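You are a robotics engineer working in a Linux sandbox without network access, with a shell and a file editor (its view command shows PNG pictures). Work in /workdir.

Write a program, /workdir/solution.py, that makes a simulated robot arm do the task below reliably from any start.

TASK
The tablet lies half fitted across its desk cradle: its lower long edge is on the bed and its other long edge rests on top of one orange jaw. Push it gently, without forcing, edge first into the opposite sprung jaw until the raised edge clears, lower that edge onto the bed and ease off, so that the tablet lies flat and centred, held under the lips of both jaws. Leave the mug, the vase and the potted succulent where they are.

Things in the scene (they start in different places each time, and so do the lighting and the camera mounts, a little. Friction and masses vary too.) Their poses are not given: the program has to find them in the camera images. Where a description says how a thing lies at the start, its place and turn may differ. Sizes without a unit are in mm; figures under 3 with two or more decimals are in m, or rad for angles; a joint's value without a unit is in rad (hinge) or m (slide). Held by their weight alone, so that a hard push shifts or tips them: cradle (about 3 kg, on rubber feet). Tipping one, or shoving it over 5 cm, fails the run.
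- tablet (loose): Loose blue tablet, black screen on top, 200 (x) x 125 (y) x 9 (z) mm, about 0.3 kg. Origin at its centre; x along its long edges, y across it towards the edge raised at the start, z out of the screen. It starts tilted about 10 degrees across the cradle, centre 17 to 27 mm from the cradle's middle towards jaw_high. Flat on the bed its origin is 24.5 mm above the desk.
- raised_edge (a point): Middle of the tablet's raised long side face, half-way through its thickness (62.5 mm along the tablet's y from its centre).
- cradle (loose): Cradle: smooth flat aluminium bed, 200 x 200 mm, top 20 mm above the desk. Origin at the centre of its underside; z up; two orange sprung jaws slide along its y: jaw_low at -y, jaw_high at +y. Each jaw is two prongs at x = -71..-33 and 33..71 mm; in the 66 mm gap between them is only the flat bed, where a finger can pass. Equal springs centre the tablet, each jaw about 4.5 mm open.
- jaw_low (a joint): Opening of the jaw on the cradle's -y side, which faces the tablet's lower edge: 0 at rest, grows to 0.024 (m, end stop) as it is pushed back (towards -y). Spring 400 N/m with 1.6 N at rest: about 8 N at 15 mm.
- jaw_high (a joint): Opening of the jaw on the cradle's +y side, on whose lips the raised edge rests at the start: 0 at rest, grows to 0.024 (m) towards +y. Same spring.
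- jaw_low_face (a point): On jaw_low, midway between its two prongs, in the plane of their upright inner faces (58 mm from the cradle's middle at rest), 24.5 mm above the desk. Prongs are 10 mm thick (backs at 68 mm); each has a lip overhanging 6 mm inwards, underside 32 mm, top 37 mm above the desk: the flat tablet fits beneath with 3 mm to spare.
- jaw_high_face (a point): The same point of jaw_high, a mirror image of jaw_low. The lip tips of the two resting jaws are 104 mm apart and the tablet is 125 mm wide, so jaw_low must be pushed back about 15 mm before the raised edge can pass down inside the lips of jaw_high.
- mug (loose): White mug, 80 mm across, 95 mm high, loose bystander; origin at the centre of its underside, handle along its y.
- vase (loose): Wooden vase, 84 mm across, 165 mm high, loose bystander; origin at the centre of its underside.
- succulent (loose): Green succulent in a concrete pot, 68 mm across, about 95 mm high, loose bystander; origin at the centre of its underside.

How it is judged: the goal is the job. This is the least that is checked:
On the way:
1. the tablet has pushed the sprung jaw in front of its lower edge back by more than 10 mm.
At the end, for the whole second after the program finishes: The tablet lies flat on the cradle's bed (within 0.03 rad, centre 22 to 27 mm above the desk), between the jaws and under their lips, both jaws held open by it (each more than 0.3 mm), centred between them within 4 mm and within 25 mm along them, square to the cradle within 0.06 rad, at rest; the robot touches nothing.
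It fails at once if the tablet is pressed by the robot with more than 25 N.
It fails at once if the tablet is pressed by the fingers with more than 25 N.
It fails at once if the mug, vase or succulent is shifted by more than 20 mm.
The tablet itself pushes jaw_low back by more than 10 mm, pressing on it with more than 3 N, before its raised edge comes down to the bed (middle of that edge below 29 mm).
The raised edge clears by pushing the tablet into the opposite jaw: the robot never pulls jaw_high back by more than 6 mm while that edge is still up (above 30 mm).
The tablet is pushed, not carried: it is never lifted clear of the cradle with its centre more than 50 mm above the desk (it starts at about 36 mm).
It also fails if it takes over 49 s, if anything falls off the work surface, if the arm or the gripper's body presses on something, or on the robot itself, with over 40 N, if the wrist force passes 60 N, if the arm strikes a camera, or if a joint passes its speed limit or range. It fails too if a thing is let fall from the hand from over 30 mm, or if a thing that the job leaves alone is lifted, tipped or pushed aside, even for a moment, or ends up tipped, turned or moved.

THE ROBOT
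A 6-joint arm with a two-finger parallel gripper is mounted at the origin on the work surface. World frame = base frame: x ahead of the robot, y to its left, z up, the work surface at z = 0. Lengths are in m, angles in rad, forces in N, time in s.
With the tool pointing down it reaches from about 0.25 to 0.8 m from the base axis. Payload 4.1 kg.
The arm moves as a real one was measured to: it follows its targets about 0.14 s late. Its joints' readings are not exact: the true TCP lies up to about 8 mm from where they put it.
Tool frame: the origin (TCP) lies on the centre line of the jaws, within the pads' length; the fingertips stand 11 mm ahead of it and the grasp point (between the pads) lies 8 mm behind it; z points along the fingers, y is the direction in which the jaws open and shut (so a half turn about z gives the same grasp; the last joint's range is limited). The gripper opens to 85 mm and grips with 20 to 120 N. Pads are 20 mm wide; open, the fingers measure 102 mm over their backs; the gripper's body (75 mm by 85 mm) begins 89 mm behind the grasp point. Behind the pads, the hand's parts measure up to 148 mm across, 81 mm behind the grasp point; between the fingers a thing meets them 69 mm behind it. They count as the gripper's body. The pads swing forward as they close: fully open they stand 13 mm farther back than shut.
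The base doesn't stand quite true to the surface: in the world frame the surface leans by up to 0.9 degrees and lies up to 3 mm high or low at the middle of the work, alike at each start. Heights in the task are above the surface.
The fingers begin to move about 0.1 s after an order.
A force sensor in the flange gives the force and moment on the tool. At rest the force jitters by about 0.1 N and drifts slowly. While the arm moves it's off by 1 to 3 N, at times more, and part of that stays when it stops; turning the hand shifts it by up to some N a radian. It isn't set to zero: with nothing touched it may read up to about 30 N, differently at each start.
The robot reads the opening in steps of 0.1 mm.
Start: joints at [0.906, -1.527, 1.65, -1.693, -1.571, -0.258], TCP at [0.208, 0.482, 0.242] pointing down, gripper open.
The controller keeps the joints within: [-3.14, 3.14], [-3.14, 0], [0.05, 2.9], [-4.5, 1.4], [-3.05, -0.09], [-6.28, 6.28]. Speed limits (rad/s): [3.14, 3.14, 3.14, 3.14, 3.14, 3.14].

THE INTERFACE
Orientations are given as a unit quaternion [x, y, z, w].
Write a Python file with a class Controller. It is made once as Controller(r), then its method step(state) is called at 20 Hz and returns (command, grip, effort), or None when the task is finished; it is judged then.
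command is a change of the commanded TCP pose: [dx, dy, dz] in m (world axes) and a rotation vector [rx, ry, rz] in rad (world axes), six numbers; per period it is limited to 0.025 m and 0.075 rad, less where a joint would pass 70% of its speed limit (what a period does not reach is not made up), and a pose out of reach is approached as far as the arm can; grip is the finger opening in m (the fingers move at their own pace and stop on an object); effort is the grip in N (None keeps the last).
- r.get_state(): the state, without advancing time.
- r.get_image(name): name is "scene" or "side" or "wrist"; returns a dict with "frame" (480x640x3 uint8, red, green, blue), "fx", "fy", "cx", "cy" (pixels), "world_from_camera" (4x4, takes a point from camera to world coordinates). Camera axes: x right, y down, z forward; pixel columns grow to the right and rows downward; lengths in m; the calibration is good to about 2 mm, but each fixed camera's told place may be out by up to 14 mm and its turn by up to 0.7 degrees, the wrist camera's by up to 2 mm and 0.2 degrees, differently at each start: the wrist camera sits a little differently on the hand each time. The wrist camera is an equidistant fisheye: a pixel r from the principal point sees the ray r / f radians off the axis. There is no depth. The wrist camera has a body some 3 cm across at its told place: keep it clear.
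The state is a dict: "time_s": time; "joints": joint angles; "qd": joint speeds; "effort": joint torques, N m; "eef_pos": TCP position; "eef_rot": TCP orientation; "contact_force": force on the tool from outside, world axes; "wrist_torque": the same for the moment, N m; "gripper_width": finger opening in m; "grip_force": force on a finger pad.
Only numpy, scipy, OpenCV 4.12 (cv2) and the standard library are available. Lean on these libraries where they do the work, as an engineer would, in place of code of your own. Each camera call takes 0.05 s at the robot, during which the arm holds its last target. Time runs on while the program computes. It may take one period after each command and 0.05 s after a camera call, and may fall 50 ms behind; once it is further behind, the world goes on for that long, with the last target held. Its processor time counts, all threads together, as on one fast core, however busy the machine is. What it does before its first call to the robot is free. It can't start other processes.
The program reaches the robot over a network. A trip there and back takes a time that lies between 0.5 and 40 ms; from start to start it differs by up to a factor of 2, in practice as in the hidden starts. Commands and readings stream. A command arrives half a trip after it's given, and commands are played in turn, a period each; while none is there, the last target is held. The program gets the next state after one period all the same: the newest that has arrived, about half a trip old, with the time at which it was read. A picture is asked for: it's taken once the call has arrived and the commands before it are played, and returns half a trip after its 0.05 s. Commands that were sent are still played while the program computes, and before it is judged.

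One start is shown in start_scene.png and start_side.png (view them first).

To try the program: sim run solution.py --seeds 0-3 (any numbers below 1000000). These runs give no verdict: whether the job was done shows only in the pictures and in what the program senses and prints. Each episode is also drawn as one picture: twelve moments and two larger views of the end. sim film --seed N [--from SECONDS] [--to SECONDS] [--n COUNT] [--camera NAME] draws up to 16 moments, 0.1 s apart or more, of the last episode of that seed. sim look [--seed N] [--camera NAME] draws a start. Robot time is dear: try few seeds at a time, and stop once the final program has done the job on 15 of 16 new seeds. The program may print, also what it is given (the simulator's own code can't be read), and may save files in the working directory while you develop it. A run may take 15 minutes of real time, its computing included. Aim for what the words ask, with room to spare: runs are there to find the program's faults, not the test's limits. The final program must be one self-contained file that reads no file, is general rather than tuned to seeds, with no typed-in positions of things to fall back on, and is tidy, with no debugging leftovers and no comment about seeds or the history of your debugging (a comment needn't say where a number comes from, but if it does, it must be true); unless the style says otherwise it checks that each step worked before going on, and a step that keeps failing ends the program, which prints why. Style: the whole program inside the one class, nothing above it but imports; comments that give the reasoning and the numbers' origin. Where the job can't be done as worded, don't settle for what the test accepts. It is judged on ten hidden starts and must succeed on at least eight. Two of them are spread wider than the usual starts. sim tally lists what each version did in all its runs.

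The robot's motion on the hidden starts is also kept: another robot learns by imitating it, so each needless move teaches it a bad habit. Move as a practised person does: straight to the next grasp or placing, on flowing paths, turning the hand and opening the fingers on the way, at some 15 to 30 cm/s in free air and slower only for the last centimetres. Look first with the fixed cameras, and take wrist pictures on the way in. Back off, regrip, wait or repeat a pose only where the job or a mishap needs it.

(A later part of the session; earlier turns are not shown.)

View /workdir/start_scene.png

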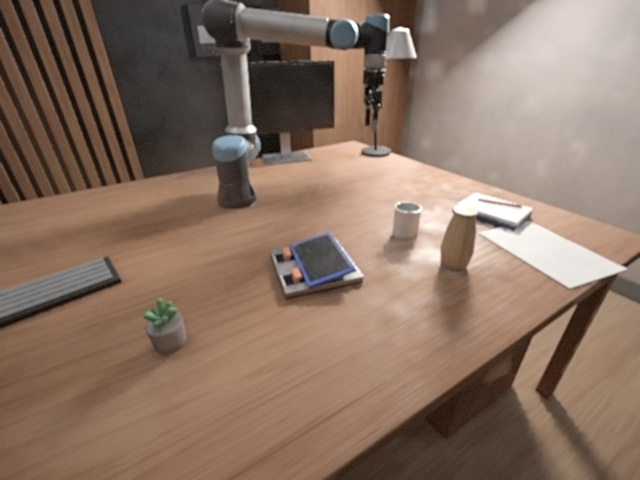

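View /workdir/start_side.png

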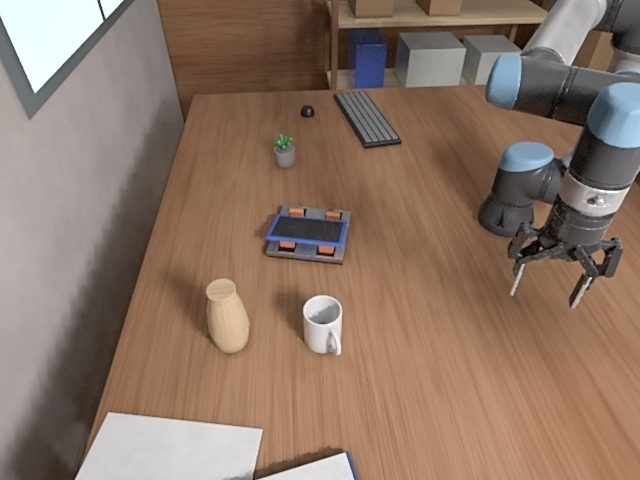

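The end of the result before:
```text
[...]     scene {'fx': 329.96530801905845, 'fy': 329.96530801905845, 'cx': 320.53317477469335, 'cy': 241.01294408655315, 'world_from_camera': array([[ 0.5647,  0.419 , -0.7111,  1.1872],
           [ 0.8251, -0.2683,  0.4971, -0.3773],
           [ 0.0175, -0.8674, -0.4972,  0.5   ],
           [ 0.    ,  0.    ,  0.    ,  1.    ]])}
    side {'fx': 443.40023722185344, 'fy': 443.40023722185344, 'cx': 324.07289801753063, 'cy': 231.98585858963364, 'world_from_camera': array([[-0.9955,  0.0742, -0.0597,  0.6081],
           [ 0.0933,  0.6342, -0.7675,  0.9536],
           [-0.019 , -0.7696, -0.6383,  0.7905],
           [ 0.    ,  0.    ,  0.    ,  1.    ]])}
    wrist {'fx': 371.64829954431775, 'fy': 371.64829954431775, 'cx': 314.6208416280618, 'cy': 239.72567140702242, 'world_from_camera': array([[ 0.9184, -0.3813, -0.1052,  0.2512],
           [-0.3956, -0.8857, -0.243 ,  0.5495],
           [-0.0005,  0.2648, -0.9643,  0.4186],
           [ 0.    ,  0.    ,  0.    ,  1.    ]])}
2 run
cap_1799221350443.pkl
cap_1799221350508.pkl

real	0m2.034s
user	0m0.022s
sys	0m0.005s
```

```bash
cd /workdir; sed -i '/print(/d;/for n in (.scene.,.side.,.wrist.): *$/d' dev/cap.py; cat dev/cap.py; sim run dev/cap.py --seeds 2-15 | tail -3; i=0; for f in $(ls data/cap_1*.pkl); do mv $f data/s$i.pkl; i=$((i+1)); done
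cat > dev/mont.py <<'E'
import pickle,cv2,numpy as np
for cam in ('scene','side'):
    ims=[pickle.load(open(f'data/s{i}.pkl','rb'))[cam]['frame'][130:390,130:530,::-1] if cam=='scene' else pickle.load(open(f'data/s{i}.pkl','rb'))[cam]['frame'][110:370,130:530,::-1] for i in range(16)]
    cv2.imwrite(f'pics/m_{cam}.png',np.vstack([np.hstack(ims[i*4:i*4+4]) for i in range(4)]))
E
python3 dev/mont.py
```

View /workdir/pics/m_scene.png

View /workdir/pics/m_side.png

```text
import numpy as np, pickle, time
class Controller:
    def __init__(s,r): s.r=r
    def step(s,st):
        d={n:s.r.get_image(n) for n in ('scene','side','wrist')}
        d['state']=st
        key='%.5f'%d['scene']['world_from_camera'][0,3]
        pickle.dump(d,open('/workdir/data/cap_%d.pkl'%(time.time()*1000),'wb'))
        np.set_printoptions(precision=4,suppress=True)
        return None
seed 15: ran (1.57 s)
  peaks (forces smoothed over 0.04 s; joint_speed as a share of its limit): {'wrist_N': 0.02, 'joint_speed': 0.0}
14 run
```

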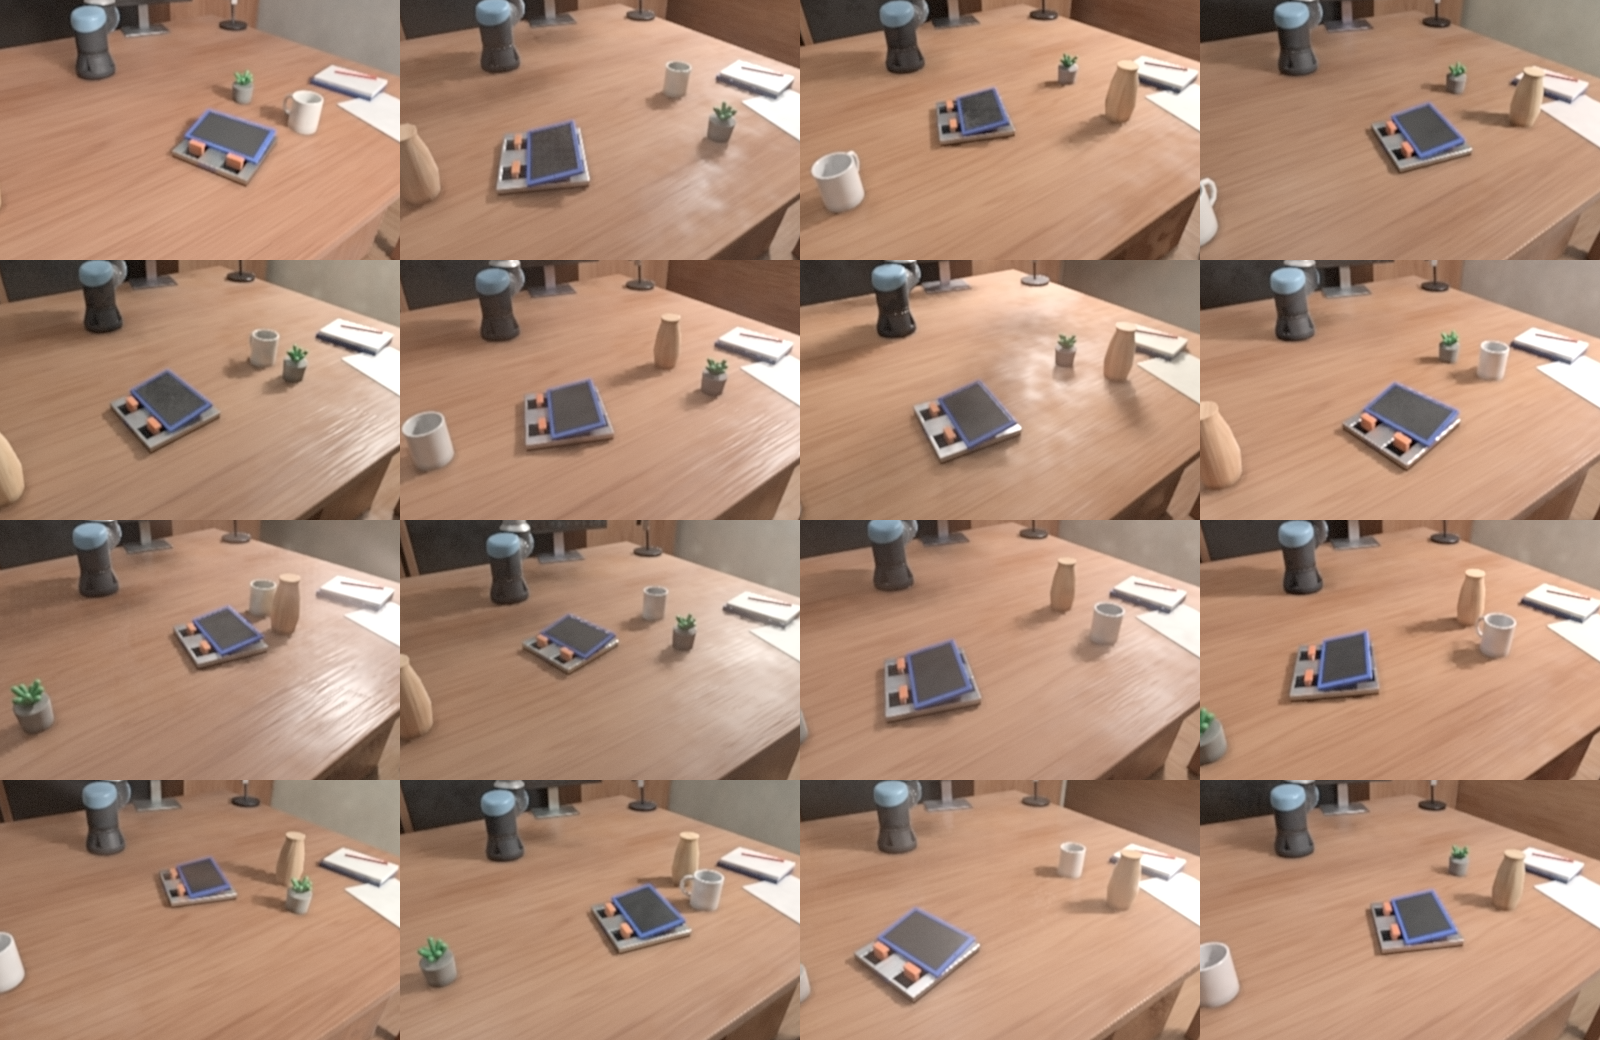

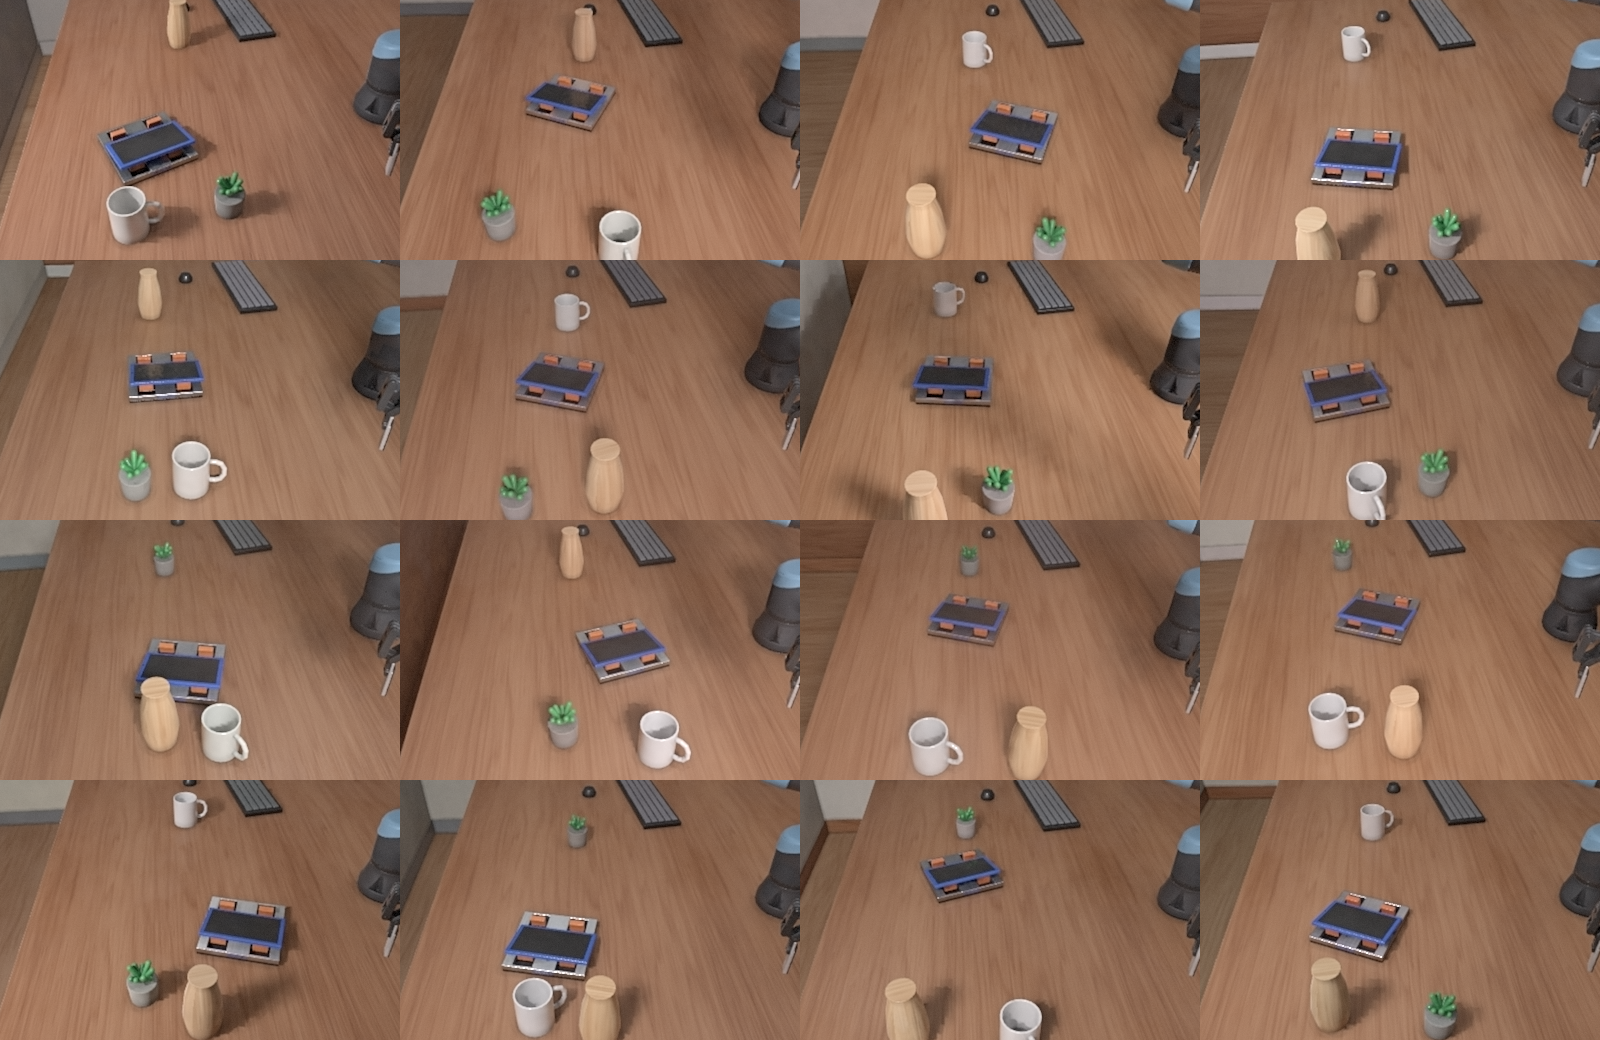

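```bash
cd /workdir; cat > dev/zoom.py <<'E'
import pickle,cv2,numpy as np
rows=[]
for i,(cs,cd) in {0:((355,275),(278,255)),6:((296,290),(285,230)),12:((328,232),(372,258))}.items():
    d=pickle.load(open(f'data/s{i}.pkl','rb'));r=[]
    for cam,(x,y) in (('scene',cs),('side',cd)):
        f=d[cam]['frame'][y-42:y+42,x-65:x+65,::-1]
        r.append(cv2.resize(f,None,fx=5,fy=5,interpolation=cv2.INTER_CUBIC))
    rows.append(np.hstack(r))
cv2.imwrite('pics/z.png',np.vstack(rows))
E
python3 dev/zoom.py
```

View /workdir/pics/z.png

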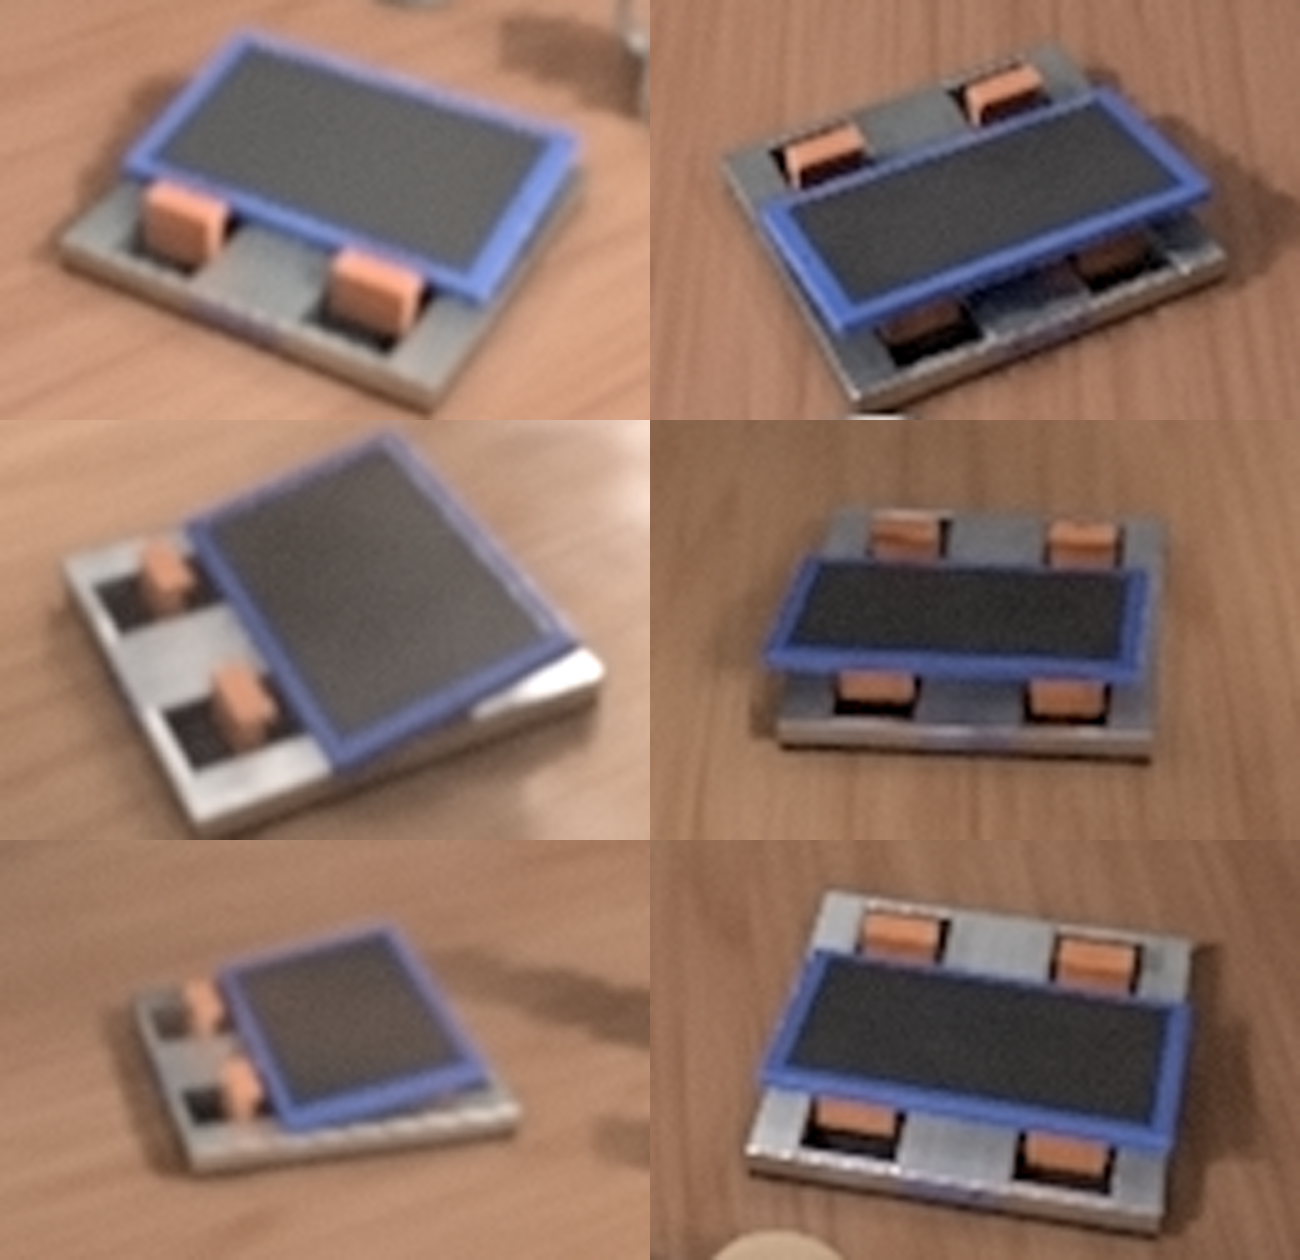

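```bash
cd /workdir; cat > dev/coarse.py <<'E'
import numpy as np, cv2, pickle, time
from scipy.spatial.transform import Rotation as Rot
def project(im,P,fish=False):
    T=im['world_from_camera']; c=(P-T[:3,3])@T[:3,:3]
    if fish:
        r=np.hypot(c[...,0],c[...,1])+1e-12; k=np.arctan2(r,c[...,2])/r
    else: k=1/np.maximum(c[...,2],1e-3)
    return np.stack([im['fx']*c[...,0]*k+im['cx'],im['fy']*c[...,1]*k+im['cy']],-1)
def coarse(ims):
    cell=0.005
    xs=np.arange(0.15,0.95,cell); ys=np.arange(-0.55,0.55,cell)
    X,Y=np.meshgrid(xs,ys); P=np.stack([X,Y,np.full_like(X,0.038)],-1)
    blue=0;orange=0
    for im in ims:
        uv=project(im,P).astype(np.float32)
        r,g,b=cv2.split(cv2.remap(im['frame'],uv,None,cv2.INTER_LINEAR).astype(np.float32))
        blue=blue+np.clip((b-np.maximum(r,g))/(b+20)/0.2,0,1)/len(ims)
        orange=orange+np.clip((r-b)/(r+20),0,1)/len(ims)
    n=28; u,v=np.meshgrid(*[np.arange(-n,n+1)*cell]*2)
    best=(-9,)
    for yaw in np.radians(np.arange(0,180,4)):
        x=np.cos(yaw)*u+np.sin(yaw)*v; y=-np.sin(yaw)*u+np.cos(yaw)*v
        d=np.maximum(abs(x)-0.1,abs(y)-0.0615)
        rim=np.exp(-((d+0.004)/0.008)**2); off=(d<-0.022)|((d>0.014)&(d<0.03))
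        k=(rim/rim.sum()-off/off.sum()).astype(np.float32)
        _,s,_,(i,j)=cv2.minMaxLoc(cv2.filter2D(blue,-1,k,borderType=cv2.BORDER_CONSTANT))
        if s>best[0]: best=(s,yaw,i,j,x,y)
    s,yaw,i,j,x,y=best
    patch=cv2.getRectSubPix(orange,(2*n+1,2*n+1),(i,j))
    ev=[]
    for sg in (1,-1):
        band=abs(sg*y+0.083)<0.012
        ev.append(patch[band&(abs(abs(x)-0.052)<0.015)].mean()-patch[band&(abs(x)<0.02)].mean())
    if ev[1]>ev[0]: yaw-=np.pi
    return np.array([xs[i],ys[j]]),yaw,s,ev
if __name__=='__main__':
  for i in range(16):
    d=pickle.load(open(f'data/s{i}.pkl','rb')); t=time.process_time()
    c,yaw,s,ev=coarse([d['scene'],d['side']]); t=time.process_time()-t
    print(i,c.round(3),round(np.degrees(yaw)),round(s,2),np.round(ev,2),round(t,3),[ (np.round(a[0],3),round(np.degrees(a[1])),round(a[2],2),np.round(a[3],2)) for a in (coarse([d['scene']]),coarse([d['side']]))])
E
python3 dev/coarse.py | sed 's/array//g'
```

```text
0 [0.67  0.105] 24 0.48 [0.18 0.11] 0.215 [(([0.675, 0.105]), 24, 0.58, ([ 0.31, -0.  ], dtype=float32)), (([0.655, 0.12 ]), 28, 0.5, ([0.39, 0.02], dtype=float32))]
1 [ 0.6   -0.085] -24 0.53 [0.09 0.12] 0.066 [(([ 0.6  , -0.085]), -24, 0.64, ([-0.  ,  0.23], dtype=float32)), (([ 0.605, -0.08 ]), 156, 0.47, ([0.21, 0.07], dtype=float32))]
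2 [0.51 0.05] -24 0.46 [0.09 0.09] 0.066 [(([0.505, 0.05 ]), -24, 0.6, ([-0.01,  0.12], dtype=float32)), (([0.515, 0.06 ]), 156, 0.45, ([0.29, 0.14], dtype=float32))]
3 [0.63 0.12] 168 0.58 [0.2  0.11] 0.062 [(([0.635, 0.12 ]), -12, 0.67, ([0.  , 0.19], dtype=float32)), (([0.63, 0.12]), 168, 0.5, ([0.39, 0.11], dtype=float32))]
4 [ 0.61  -0.055] -176 0.45 [0.13 0.19] 0.062 [(([ 0.615, -0.05 ]), 4, 0.56, ([ 0.19, -0.01], dtype=float32)), (([ 0.605, -0.065]), -180, 0.5, ([0.07, 0.38], dtype=float32))]
5 [ 0.605 -0.02 ] -24 0.47 [0.13 0.14] 0.064 [(([ 0.595, -0.015]), -20, 0.56, ([-0.  ,  0.18], dtype=float32)), (([ 0.61, -0.02]), 156, 0.45, ([0.21, 0.1 ], dtype=float32))]
6 [ 0.635 -0.04 ] -8 0.41 [0.14 0.18] 0.065 [(([ 0.635, -0.04 ]), -4, 0.36, ([-0.02,  0.26], dtype=float32)), (([ 0.635, -0.045]), 172, 0.47, ([0.22, 0.09], dtype=float32))]
7 [0.68  0.055] 16 0.33 [0.12 0.04] 0.065 [(([0.68 , 0.045]), 16, 0.5, ([ 0.37, -0.  ], dtype=float32)), (([0.69 , 0.065]), -164, 0.41, ([0.08, 0.32], dtype=float32))]
8 [0.57 0.16] -12 0.41 [0.13 0.3 ] 0.064 [(([0.56 , 0.165]), -16, 0.48, ([0.02, 0.14], dtype=float32)), (([0.575, 0.165]), 176, 0.42, ([0.26, 0.2 ], dtype=float32))]
9 [0.46  0.015] -164 0.26 [-0.01  0.17] 0.062 [(([0.495, 0.025]), 16, 0.31, ([ 0.25, -0.01], dtype=float32)), (([0.46 , 0.015]), -164, 0.46, ([0.17, 0.33], dtype=float32))]
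10 [ 0.615 -0.105] 164 0.49 [0.14 0.11] 0.062 [(([ 0.615, -0.105]), -16, 0.57, ([0.  , 0.16], dtype=float32)), (([ 0.615, -0.105]), 164, 0.4, ([0.28, 0.05], dtype=float32))]
11 [ 0.56  -0.095] -24 0.53 [0.16 0.19] 0.062 [(([ 0.55, -0.09]), -24, 0.68, ([-0.01,  0.14], dtype=float32)), (([ 0.56 , -0.095]), 152, 0.47, ([0.3 , 0.12], dtype=float32))]
12 [0.44  0.155] 164 0.34 [0.2  0.05] 0.063 [(([0.46, 0.15]), -16, 0.36, ([0.01, 0.04], dtype=float32)), (([0.435, 0.155]), 164, 0.5, ([0.39, 0.14], dtype=float32))]
13 [0.65  0.165] -16 0.53 [0.05 0.23] 0.063 [(([0.655, 0.165]), -16, 0.66, ([0.01, 0.14], dtype=float32)), (([0.645, 0.155]), -12, 0.5, ([0.23, 0.24], dtype=float32))]
14 [ 0.635 -0.155] 20 0.37 [0.32 0.09] 0.064 [(([ 0.63 , -0.155]), 20, 0.45, ([ 0.31, -0.01], dtype=float32)), (([ 0.645, -0.165]), -160, 0.45, ([0.13, 0.32], dtype=float32))]
15 [0.65 0.1 ] -24 0.51 [0.02 0.09] 0.063 [(([0.66 , 0.095]), -24, 0.71, ([-0.01,  0.2 ], dtype=float32)), (([0.64, 0.11]), 156, 0.49, ([0.26, 0.18], dtype=float32))]
```

```bash
cd /workdir; cat > dev/coarse2.py <<'E'
import numpy as np, cv2, pickle, time
from scipy.spatial.transform import Rotation as Rot
def project(im,P,fish=False):
    T=im['world_from_camera']; c=(P-T[:3,3])@T[:3,:3]
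    if fish:
        r=np.hypot(c[...,0],c[...,1])+1e-12; k=np.arctan2(r,c[...,2])/r
    else: k=1/np.maximum(c[...,2],1e-3)
    return np.stack([im['fx']*c[...,0]*k+im['cx'],im['fy']*c[...,1]*k+im['cy']],-1)
def tints(im,P,fish=False):
    uv=project(im,P,fish).astype(np.float32)
    r,g,b=cv2.split(cv2.remap(im['frame'],uv,None,cv2.INTER_LINEAR).astype(np.float32))
    return np.clip((b-np.maximum(r,g))/(b+20)/0.2,0,1), np.clip((r-b)/(r+20),0,1)
def spot(im):
    cell=0.005
    xs=np.arange(0.15,0.95,cell); ys=np.arange(-0.55,0.55,cell)
    X,Y=np.meshgrid(xs,ys); P=np.stack([X,Y,np.full_like(X,0.038)],-1)
    blue=sum(tints(i,P)[0] for i in im)/len(im)
    n=28; u,v=np.meshgrid(*[np.arange(-n,n+1)*cell]*2)
    best=(-9,)
    for yaw in np.radians(np.arange(0,180,10)):
        x=np.cos(yaw)*u+np.sin(yaw)*v; y=-np.sin(yaw)*u+np.cos(yaw)*v
        d=np.maximum(abs(x)-0.1,abs(y)-0.0615)
        rim=np.exp(-((d+0.004)/0.012)**2); off=(d<-0.03)|((d>0.02)&(d<0.035))
        k=(rim/rim.sum()-off/off.sum()).astype(np.float32)
        _,s,_,(i,j)=cv2.minMaxLoc(cv2.filter2D(blue,-1,k,borderType=cv2.BORDER_CONSTANT))
        if s>best[0]: best=(s,np.array([xs[i],ys[j],yaw]))
    return best
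def ring(hx,hy):
    t=np.linspace(-1,1,9)[:-1]; o=np.ones(8)
    p=np.concatenate([np.c_[t,-o],np.c_[o,t],np.c_[-t,o],np.c_[-o,-t]])*[hx,hy]
    return Rot.from_euler('x',0.183).apply(np.c_[p,np.full(len(p),0.0045)])+[0,0.022,0.036]
def match(im,guess,span,fish=False):
    prong=np.array([[x,-0.060,0.037] for x in (-.062,-.052,-.042,.042,.052,.062)])
    gap=np.array([[x,-0.060,0.037] for x in (-.012,0,.012)])
    sets=[ring(.096,.0585),ring(.08,.045),ring(.112,.075),prong,gap]
    pts=np.concatenate(sets); cut=np.cumsum([len(s) for s in sets])[:-1]
    for sp in (span,span/4):
        g=np.stack(np.meshgrid(*[np.linspace(-1,1,n) for n in (11,11,7)]),-1).reshape(-1,3)*sp+guess
        c,s=np.cos(g[:,2:]),np.sin(g[:,2:])
        P=np.stack([g[:,:1]+c*pts[:,0]-s*pts[:,1],g[:,1:2]+s*pts[:,0]+c*pts[:,1],0*c+pts[:,2]],-1)
        b,o=tints(im,P,fish)
        b=[a.mean(1) for a in np.split(b,cut,1)];o=[a.mean(1) for a in np.split(o,cut,1)]
        sc=b[0]-(b[1]+b[2])/2+o[3]-o[4]
        guess=g[sc.argmax()]
    return sc.max(),guess
def coarse(ims,v=False):
    s,(x,y,yaw)=spot(ims); out=[]
    for a in (yaw,yaw-np.pi):
        out.append([match(im,np.array([x+.022*np.sin(a),y-.022*np.cos(a),a]),np.array([.035,.035,.2])) for im in ims])
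    out.sort(key=lambda o:-sum(m[0] for m in o))
    if v: print(round(s,2),[[round(float(m[0]),2) for m in o] for o in out],[m[1].round(3) for m in out[0]])
    return np.mean([m[1] for m in out[0]],0)
if __name__=='__main__':
  for i in range(16):
    d=pickle.load(open(f'data/s{i}.pkl','rb')); t=time.process_time()
    coarse([d['scene'],d['side']],1); 
  print(time.process_time()-t)
E
python3 dev/coarse2.py | sed 's/array//g'
sed '/^if __name__/,$d' dev/coarse2.py > dev/fly.py; cat >> dev/fly.py <<'E'
class Controller:
    def __init__(s,r): s.r=r; s.g=s.run()
    def step(s,st):
        s.st=st
        return next(s.g,None)
    def run(s):
        c=coarse([s.r.get_image('scene'),s.r.get_image('side')],1)
        Rc=Rot.from_euler('z',c[2]); p=s.st['eef_pos'].copy(); R=Rot.from_quat(s.st['eef_rot'])
        goal=np.r_[c[:2],0]+Rc.apply([0,0.1,0.085]); Rg=Rc*Rot.from_matrix([[0,1,0],[1,0,0],[0,0,-1]])
        P0=p.copy();C=np.r_[goal[:2],p[2]];P1=P0+.8*(C-P0)
        t=np.linspace(0,1,200)[:,None]; B=(1-t)**3*P0+3*t*(1-t)**2*P1+3*t*t*(1-t)*C+t**3*goal
        L=np.r_[0,np.cumsum(np.linalg.norm(np.diff(B,axis=0),axis=1))]
        rv=(Rg*R.inv()).as_rotvec(); N=70; prev=0; pics=[];log=[]
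        for k in range(1,N+21):
            u=min(k/N,1); u=u*u*(3-2*u)
            q=np.array([np.interp(u*L[-1],L,B[:,i]) for i in range(3)])
            w=min(k/N/.7,1); w=w*w*(3-2*w)
            yield np.r_[q-p,rv*(w-prev)],0.0,20
            p=q;prev=w; log.append((p,s.st))
            if k in (38,44,50,56,62,70,90):
                im=s.r.get_image('wrist'); im['st']=s.r.get_state(); im['cmd']=p; pics.append(im)
        pickle.dump(dict(c=c,pics=pics,log=log),open('/workdir/data/fly_%d.pkl'%(time.time()*1000),'wb'))
        print(p,s.st)
E
sim run dev/fly.py --seeds 0-1
```

```text
0.45 [[0.93, 1.02], [0.42, 0.63]] [([0.69 , 0.077, 0.399]), ([0.666, 0.103, 0.416])]
0.45 [[1.08, 0.75], [0.5, 0.57]] [([ 0.592, -0.107, -0.432]), ([ 0.603, -0.078, -0.416])]
0.41 [[0.72, 0.94], [0.46, 0.67]] [([ 0.506,  0.024, -0.382]), ([ 0.513,  0.057, -0.399])]
0.52 [[0.93, 1.04], [0.28, 0.81]] [([ 0.638,  0.095, -0.208]), ([ 0.628,  0.116, -0.191])]
0.42 [[0.75, 0.92], [0.31, 0.76]] [([ 0.626, -0.073,  0.067]), ([ 0.607, -0.065,  0.067])]
0.4 [[0.94, 0.86], [0.46, 0.7]] [([ 0.59 , -0.039, -0.382]), ([ 0.608, -0.021, -0.366])]
0.36 [[0.84, 1.02], [0.29, 0.75]] [([ 0.635, -0.06 , -0.108]), ([ 0.633, -0.042, -0.158])]
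0.32 [[1.0, 0.76], [0.48, 0.76]] [([0.686, 0.027, 0.266]), ([0.693, 0.066, 0.282])]
0.39 [[0.79, 1.12], [0.28, 0.77]] [([ 0.565,  0.142, -0.241]), ([ 0.566,  0.149, -0.208])]
0.21 [[0.66, 0.99], [0.32, 0.79]] [([0.5  , 0.012, 0.249]), ([0.465, 0.008, 0.199])]
0.39 [[0.96, 0.68], [0.5, 0.67]] [([ 0.614, -0.129, -0.282]), ([ 0.611, -0.103, -0.282])]
0.46 [[0.92, 0.9], [0.39, 0.69]] [([ 0.549, -0.116, -0.432]), ([ 0.56 , -0.096, -0.432])]
0.31 [[0.35, 1.14], [0.31, 0.89]] [([ 0.46 ,  0.127, -0.216]), ([ 0.434,  0.152, -0.266])]
0.51 [[0.94, 1.18], [0.33, 0.78]] [([ 0.657,  0.142, -0.241]), ([ 0.643,  0.152, -0.241])]
0.36 [[1.02, 0.92], [0.42, 0.66]] [([ 0.637, -0.174,  0.332]), ([ 0.648, -0.161,  0.332])]
0.47 [[0.91, 1.03], [0.38, 0.73]] [([ 0.658,  0.071, -0.432]), ([ 0.635,  0.104, -0.432])]
0.04888279999999989
seed 0: ran (6.64 s)
  peaks (forces smoothed over 0.04 s; joint_speed as a share of its limit): {'wrist_N': 2.34, 'joint_speed': 0.19}
  printed:
    0.45 [[1.08, 0.75], [0.5, 0.57]] [array([ 0.592, -0.107, -0.432]), array([ 0.603, -0.078, -0.416])]
    [ 0.63862251 -0.00140589  0.085     ] {'time_s': 5.2333, 'joints': array([-0.2136  , -1.156776,  1.604112, -2.018136, -1.570788, -1.360332]), 'qd': array([-0.00152461,  0.00045613, -0.0014643 , -0.0008788 ,  0.00015492,
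           -0.00034597]), 'effort': array([-9.59139057e-02, -3.92662897e+01, -2.11005441e+01, -2.50463289e+00,
            4.03946079e-03,  6.30561259e-03]), 'eef_pos': array([ 0.6386196 , -0.00140365,  0.08500093]), 'eef_rot': array([ 8.40079808e-01,  5.42462825e-01,  4.24521502e-06, -1.63863866e-06]), 'contact_force': array([  3.51401141,   6.04626962, -10.59859004]), 'wrist_torque': array([ 0.13898743, -0.18657612, -0.06496994]), 'grip_force': 0.0, 'gripper_width': 0.0}
seed 1: ran (6.53 s)
  peaks (forces smoothed over 0.04 s; joint_speed as a share of its limit): {'wrist_N': 1.97, 'joint_speed': 0.3}
  printed:
    0.45 [[0.93, 1.02], [0.42, 0.63]] [array([0.69 , 0.077, 0.399]), array([0.666, 0.103, 0.416])]
    [0.63815217 0.18201721 0.085     ] {'time_s': 5.1333, 'joints': array([ 0.07452 , -1.102248,  1.521756, -1.990296, -1.570788, -1.90368 ]), 'qd': array([ 0.00047991,  0.00016836,  0.00068898, -0.0008851 ,  0.00057201,
           -0.00108742]), 'effort': array([-3.96150044e-02, -4.17534364e+01, -2.13355766e+01, -2.50293362e+00,
            4.67387995e-03,  3.57047642e-03]), 'eef_pos': array([0.63815299, 0.1820188 , 0.08500273]), 'eef_rot': array([ 5.49442062e-01,  8.35531819e-01,  7.58500267e-07, -5.83887266e-06]), 'contact_force': array([ 3.68817191, -0.51602269, -2.86778174]), 'wrist_torque': array([-0.05472057, -0.00614443, -0.05547122]), 'grip_force': 0.0, 'gripper_width': 0.0}
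seed 0 drawn, picture: /workdir/pics/film_18_0.png
seed 1 drawn, picture: /workdir/pics/film_18_1.png
2 run
```

```bash
cd /workdir; cat > dev/v.py <<'E'
import pickle,cv2,numpy as np,glob
fs=sorted(glob.glob('data/fly_*'))
ims=[]
for f in fs:
    d=pickle.load(open(f,'rb'));print(f,d['c'])
    for im in d['pics']: print(im['st']['time_s'],im['cmd'].round(4),im['st']['eef_pos'].round(4),im['world_from_camera'][:3,3].round(4))
    ims.append([d['pics'][i]['frame'][...,::-1] for i in (1,3,6)])
cv2.imwrite('pics/z.png',np.vstack([np.hstack(r) for r in ims]))
cv2.imwrite('pics/z2.png',cv2.resize(ims[0][2],None,fx=2.5,fy=2.5,interpolation=cv2.INTER_CUBIC))
E
python3 dev/v.py
```

View /workdir/pics/z.png

View /workdir/pics/z2.png

View /workdir/pics/film_18_1.png

```text
data/fly_1799221507802.pkl [0.67777444 0.09020176 0.40739918]
2.125 [0.491  0.2846 0.2344] [0.4742 0.2969 0.2361] [0.4567 0.3841 0.4135]
2.5083 [0.5527 0.2416 0.2223] [0.537  0.253  0.2264] [0.5122 0.3386 0.4051]
2.8917 [0.6043 0.2056 0.1944] [0.5922 0.2144 0.2035] [0.5654 0.2979 0.385 ]
3.275 [0.6312 0.1869 0.1479] [0.6262 0.1905 0.1605] [0.6036 0.2708 0.3448]
3.65 [0.6375 0.1825 0.1072] [0.6365 0.1832 0.1177] [0.6168 0.2615 0.2993]
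4.1333 [0.6382 0.182  0.085 ] [0.6381 0.182  0.0866] [0.619  0.2599 0.2646]
5.2167 [0.6382 0.182  0.085 ] [0.6382 0.182  0.085 ] [0.6191 0.2599 0.2614]
data/fly_1799221507863.pkl [ 0.59747556 -0.09254824 -0.42406585]
2.1583 [0.4816 0.1748 0.2355] [0.4655 0.1938 0.237 ] [0.4997 0.272  0.4142]
2.55 [0.5416 0.1074 0.2255] [0.5265 0.1252 0.2289] [0.5614 0.2026 0.4072]
2.9417 [0.5943 0.0483 0.203 ] [0.5815 0.0632 0.2104] [0.6179 0.1391 0.391 ]
3.3417 [0.6282 0.0103 0.1584] [0.622  0.0174 0.1703] [0.6613 0.0902 0.3559]
3.7417 [ 6.377e-01 -3.000e-04  1.114e-01] [0.6364 0.0011 0.1214] [0.6799 0.069  0.3062]
4.2333 [ 0.6386 -0.0014  0.085 ] [ 0.6385 -0.0014  0.0869] [0.6832 0.0652 0.2651]
5.325 [ 0.6386 -0.0014  0.085 ] [ 0.6386 -0.0014  0.085 ] [0.6833 0.0652 0.2614]
```

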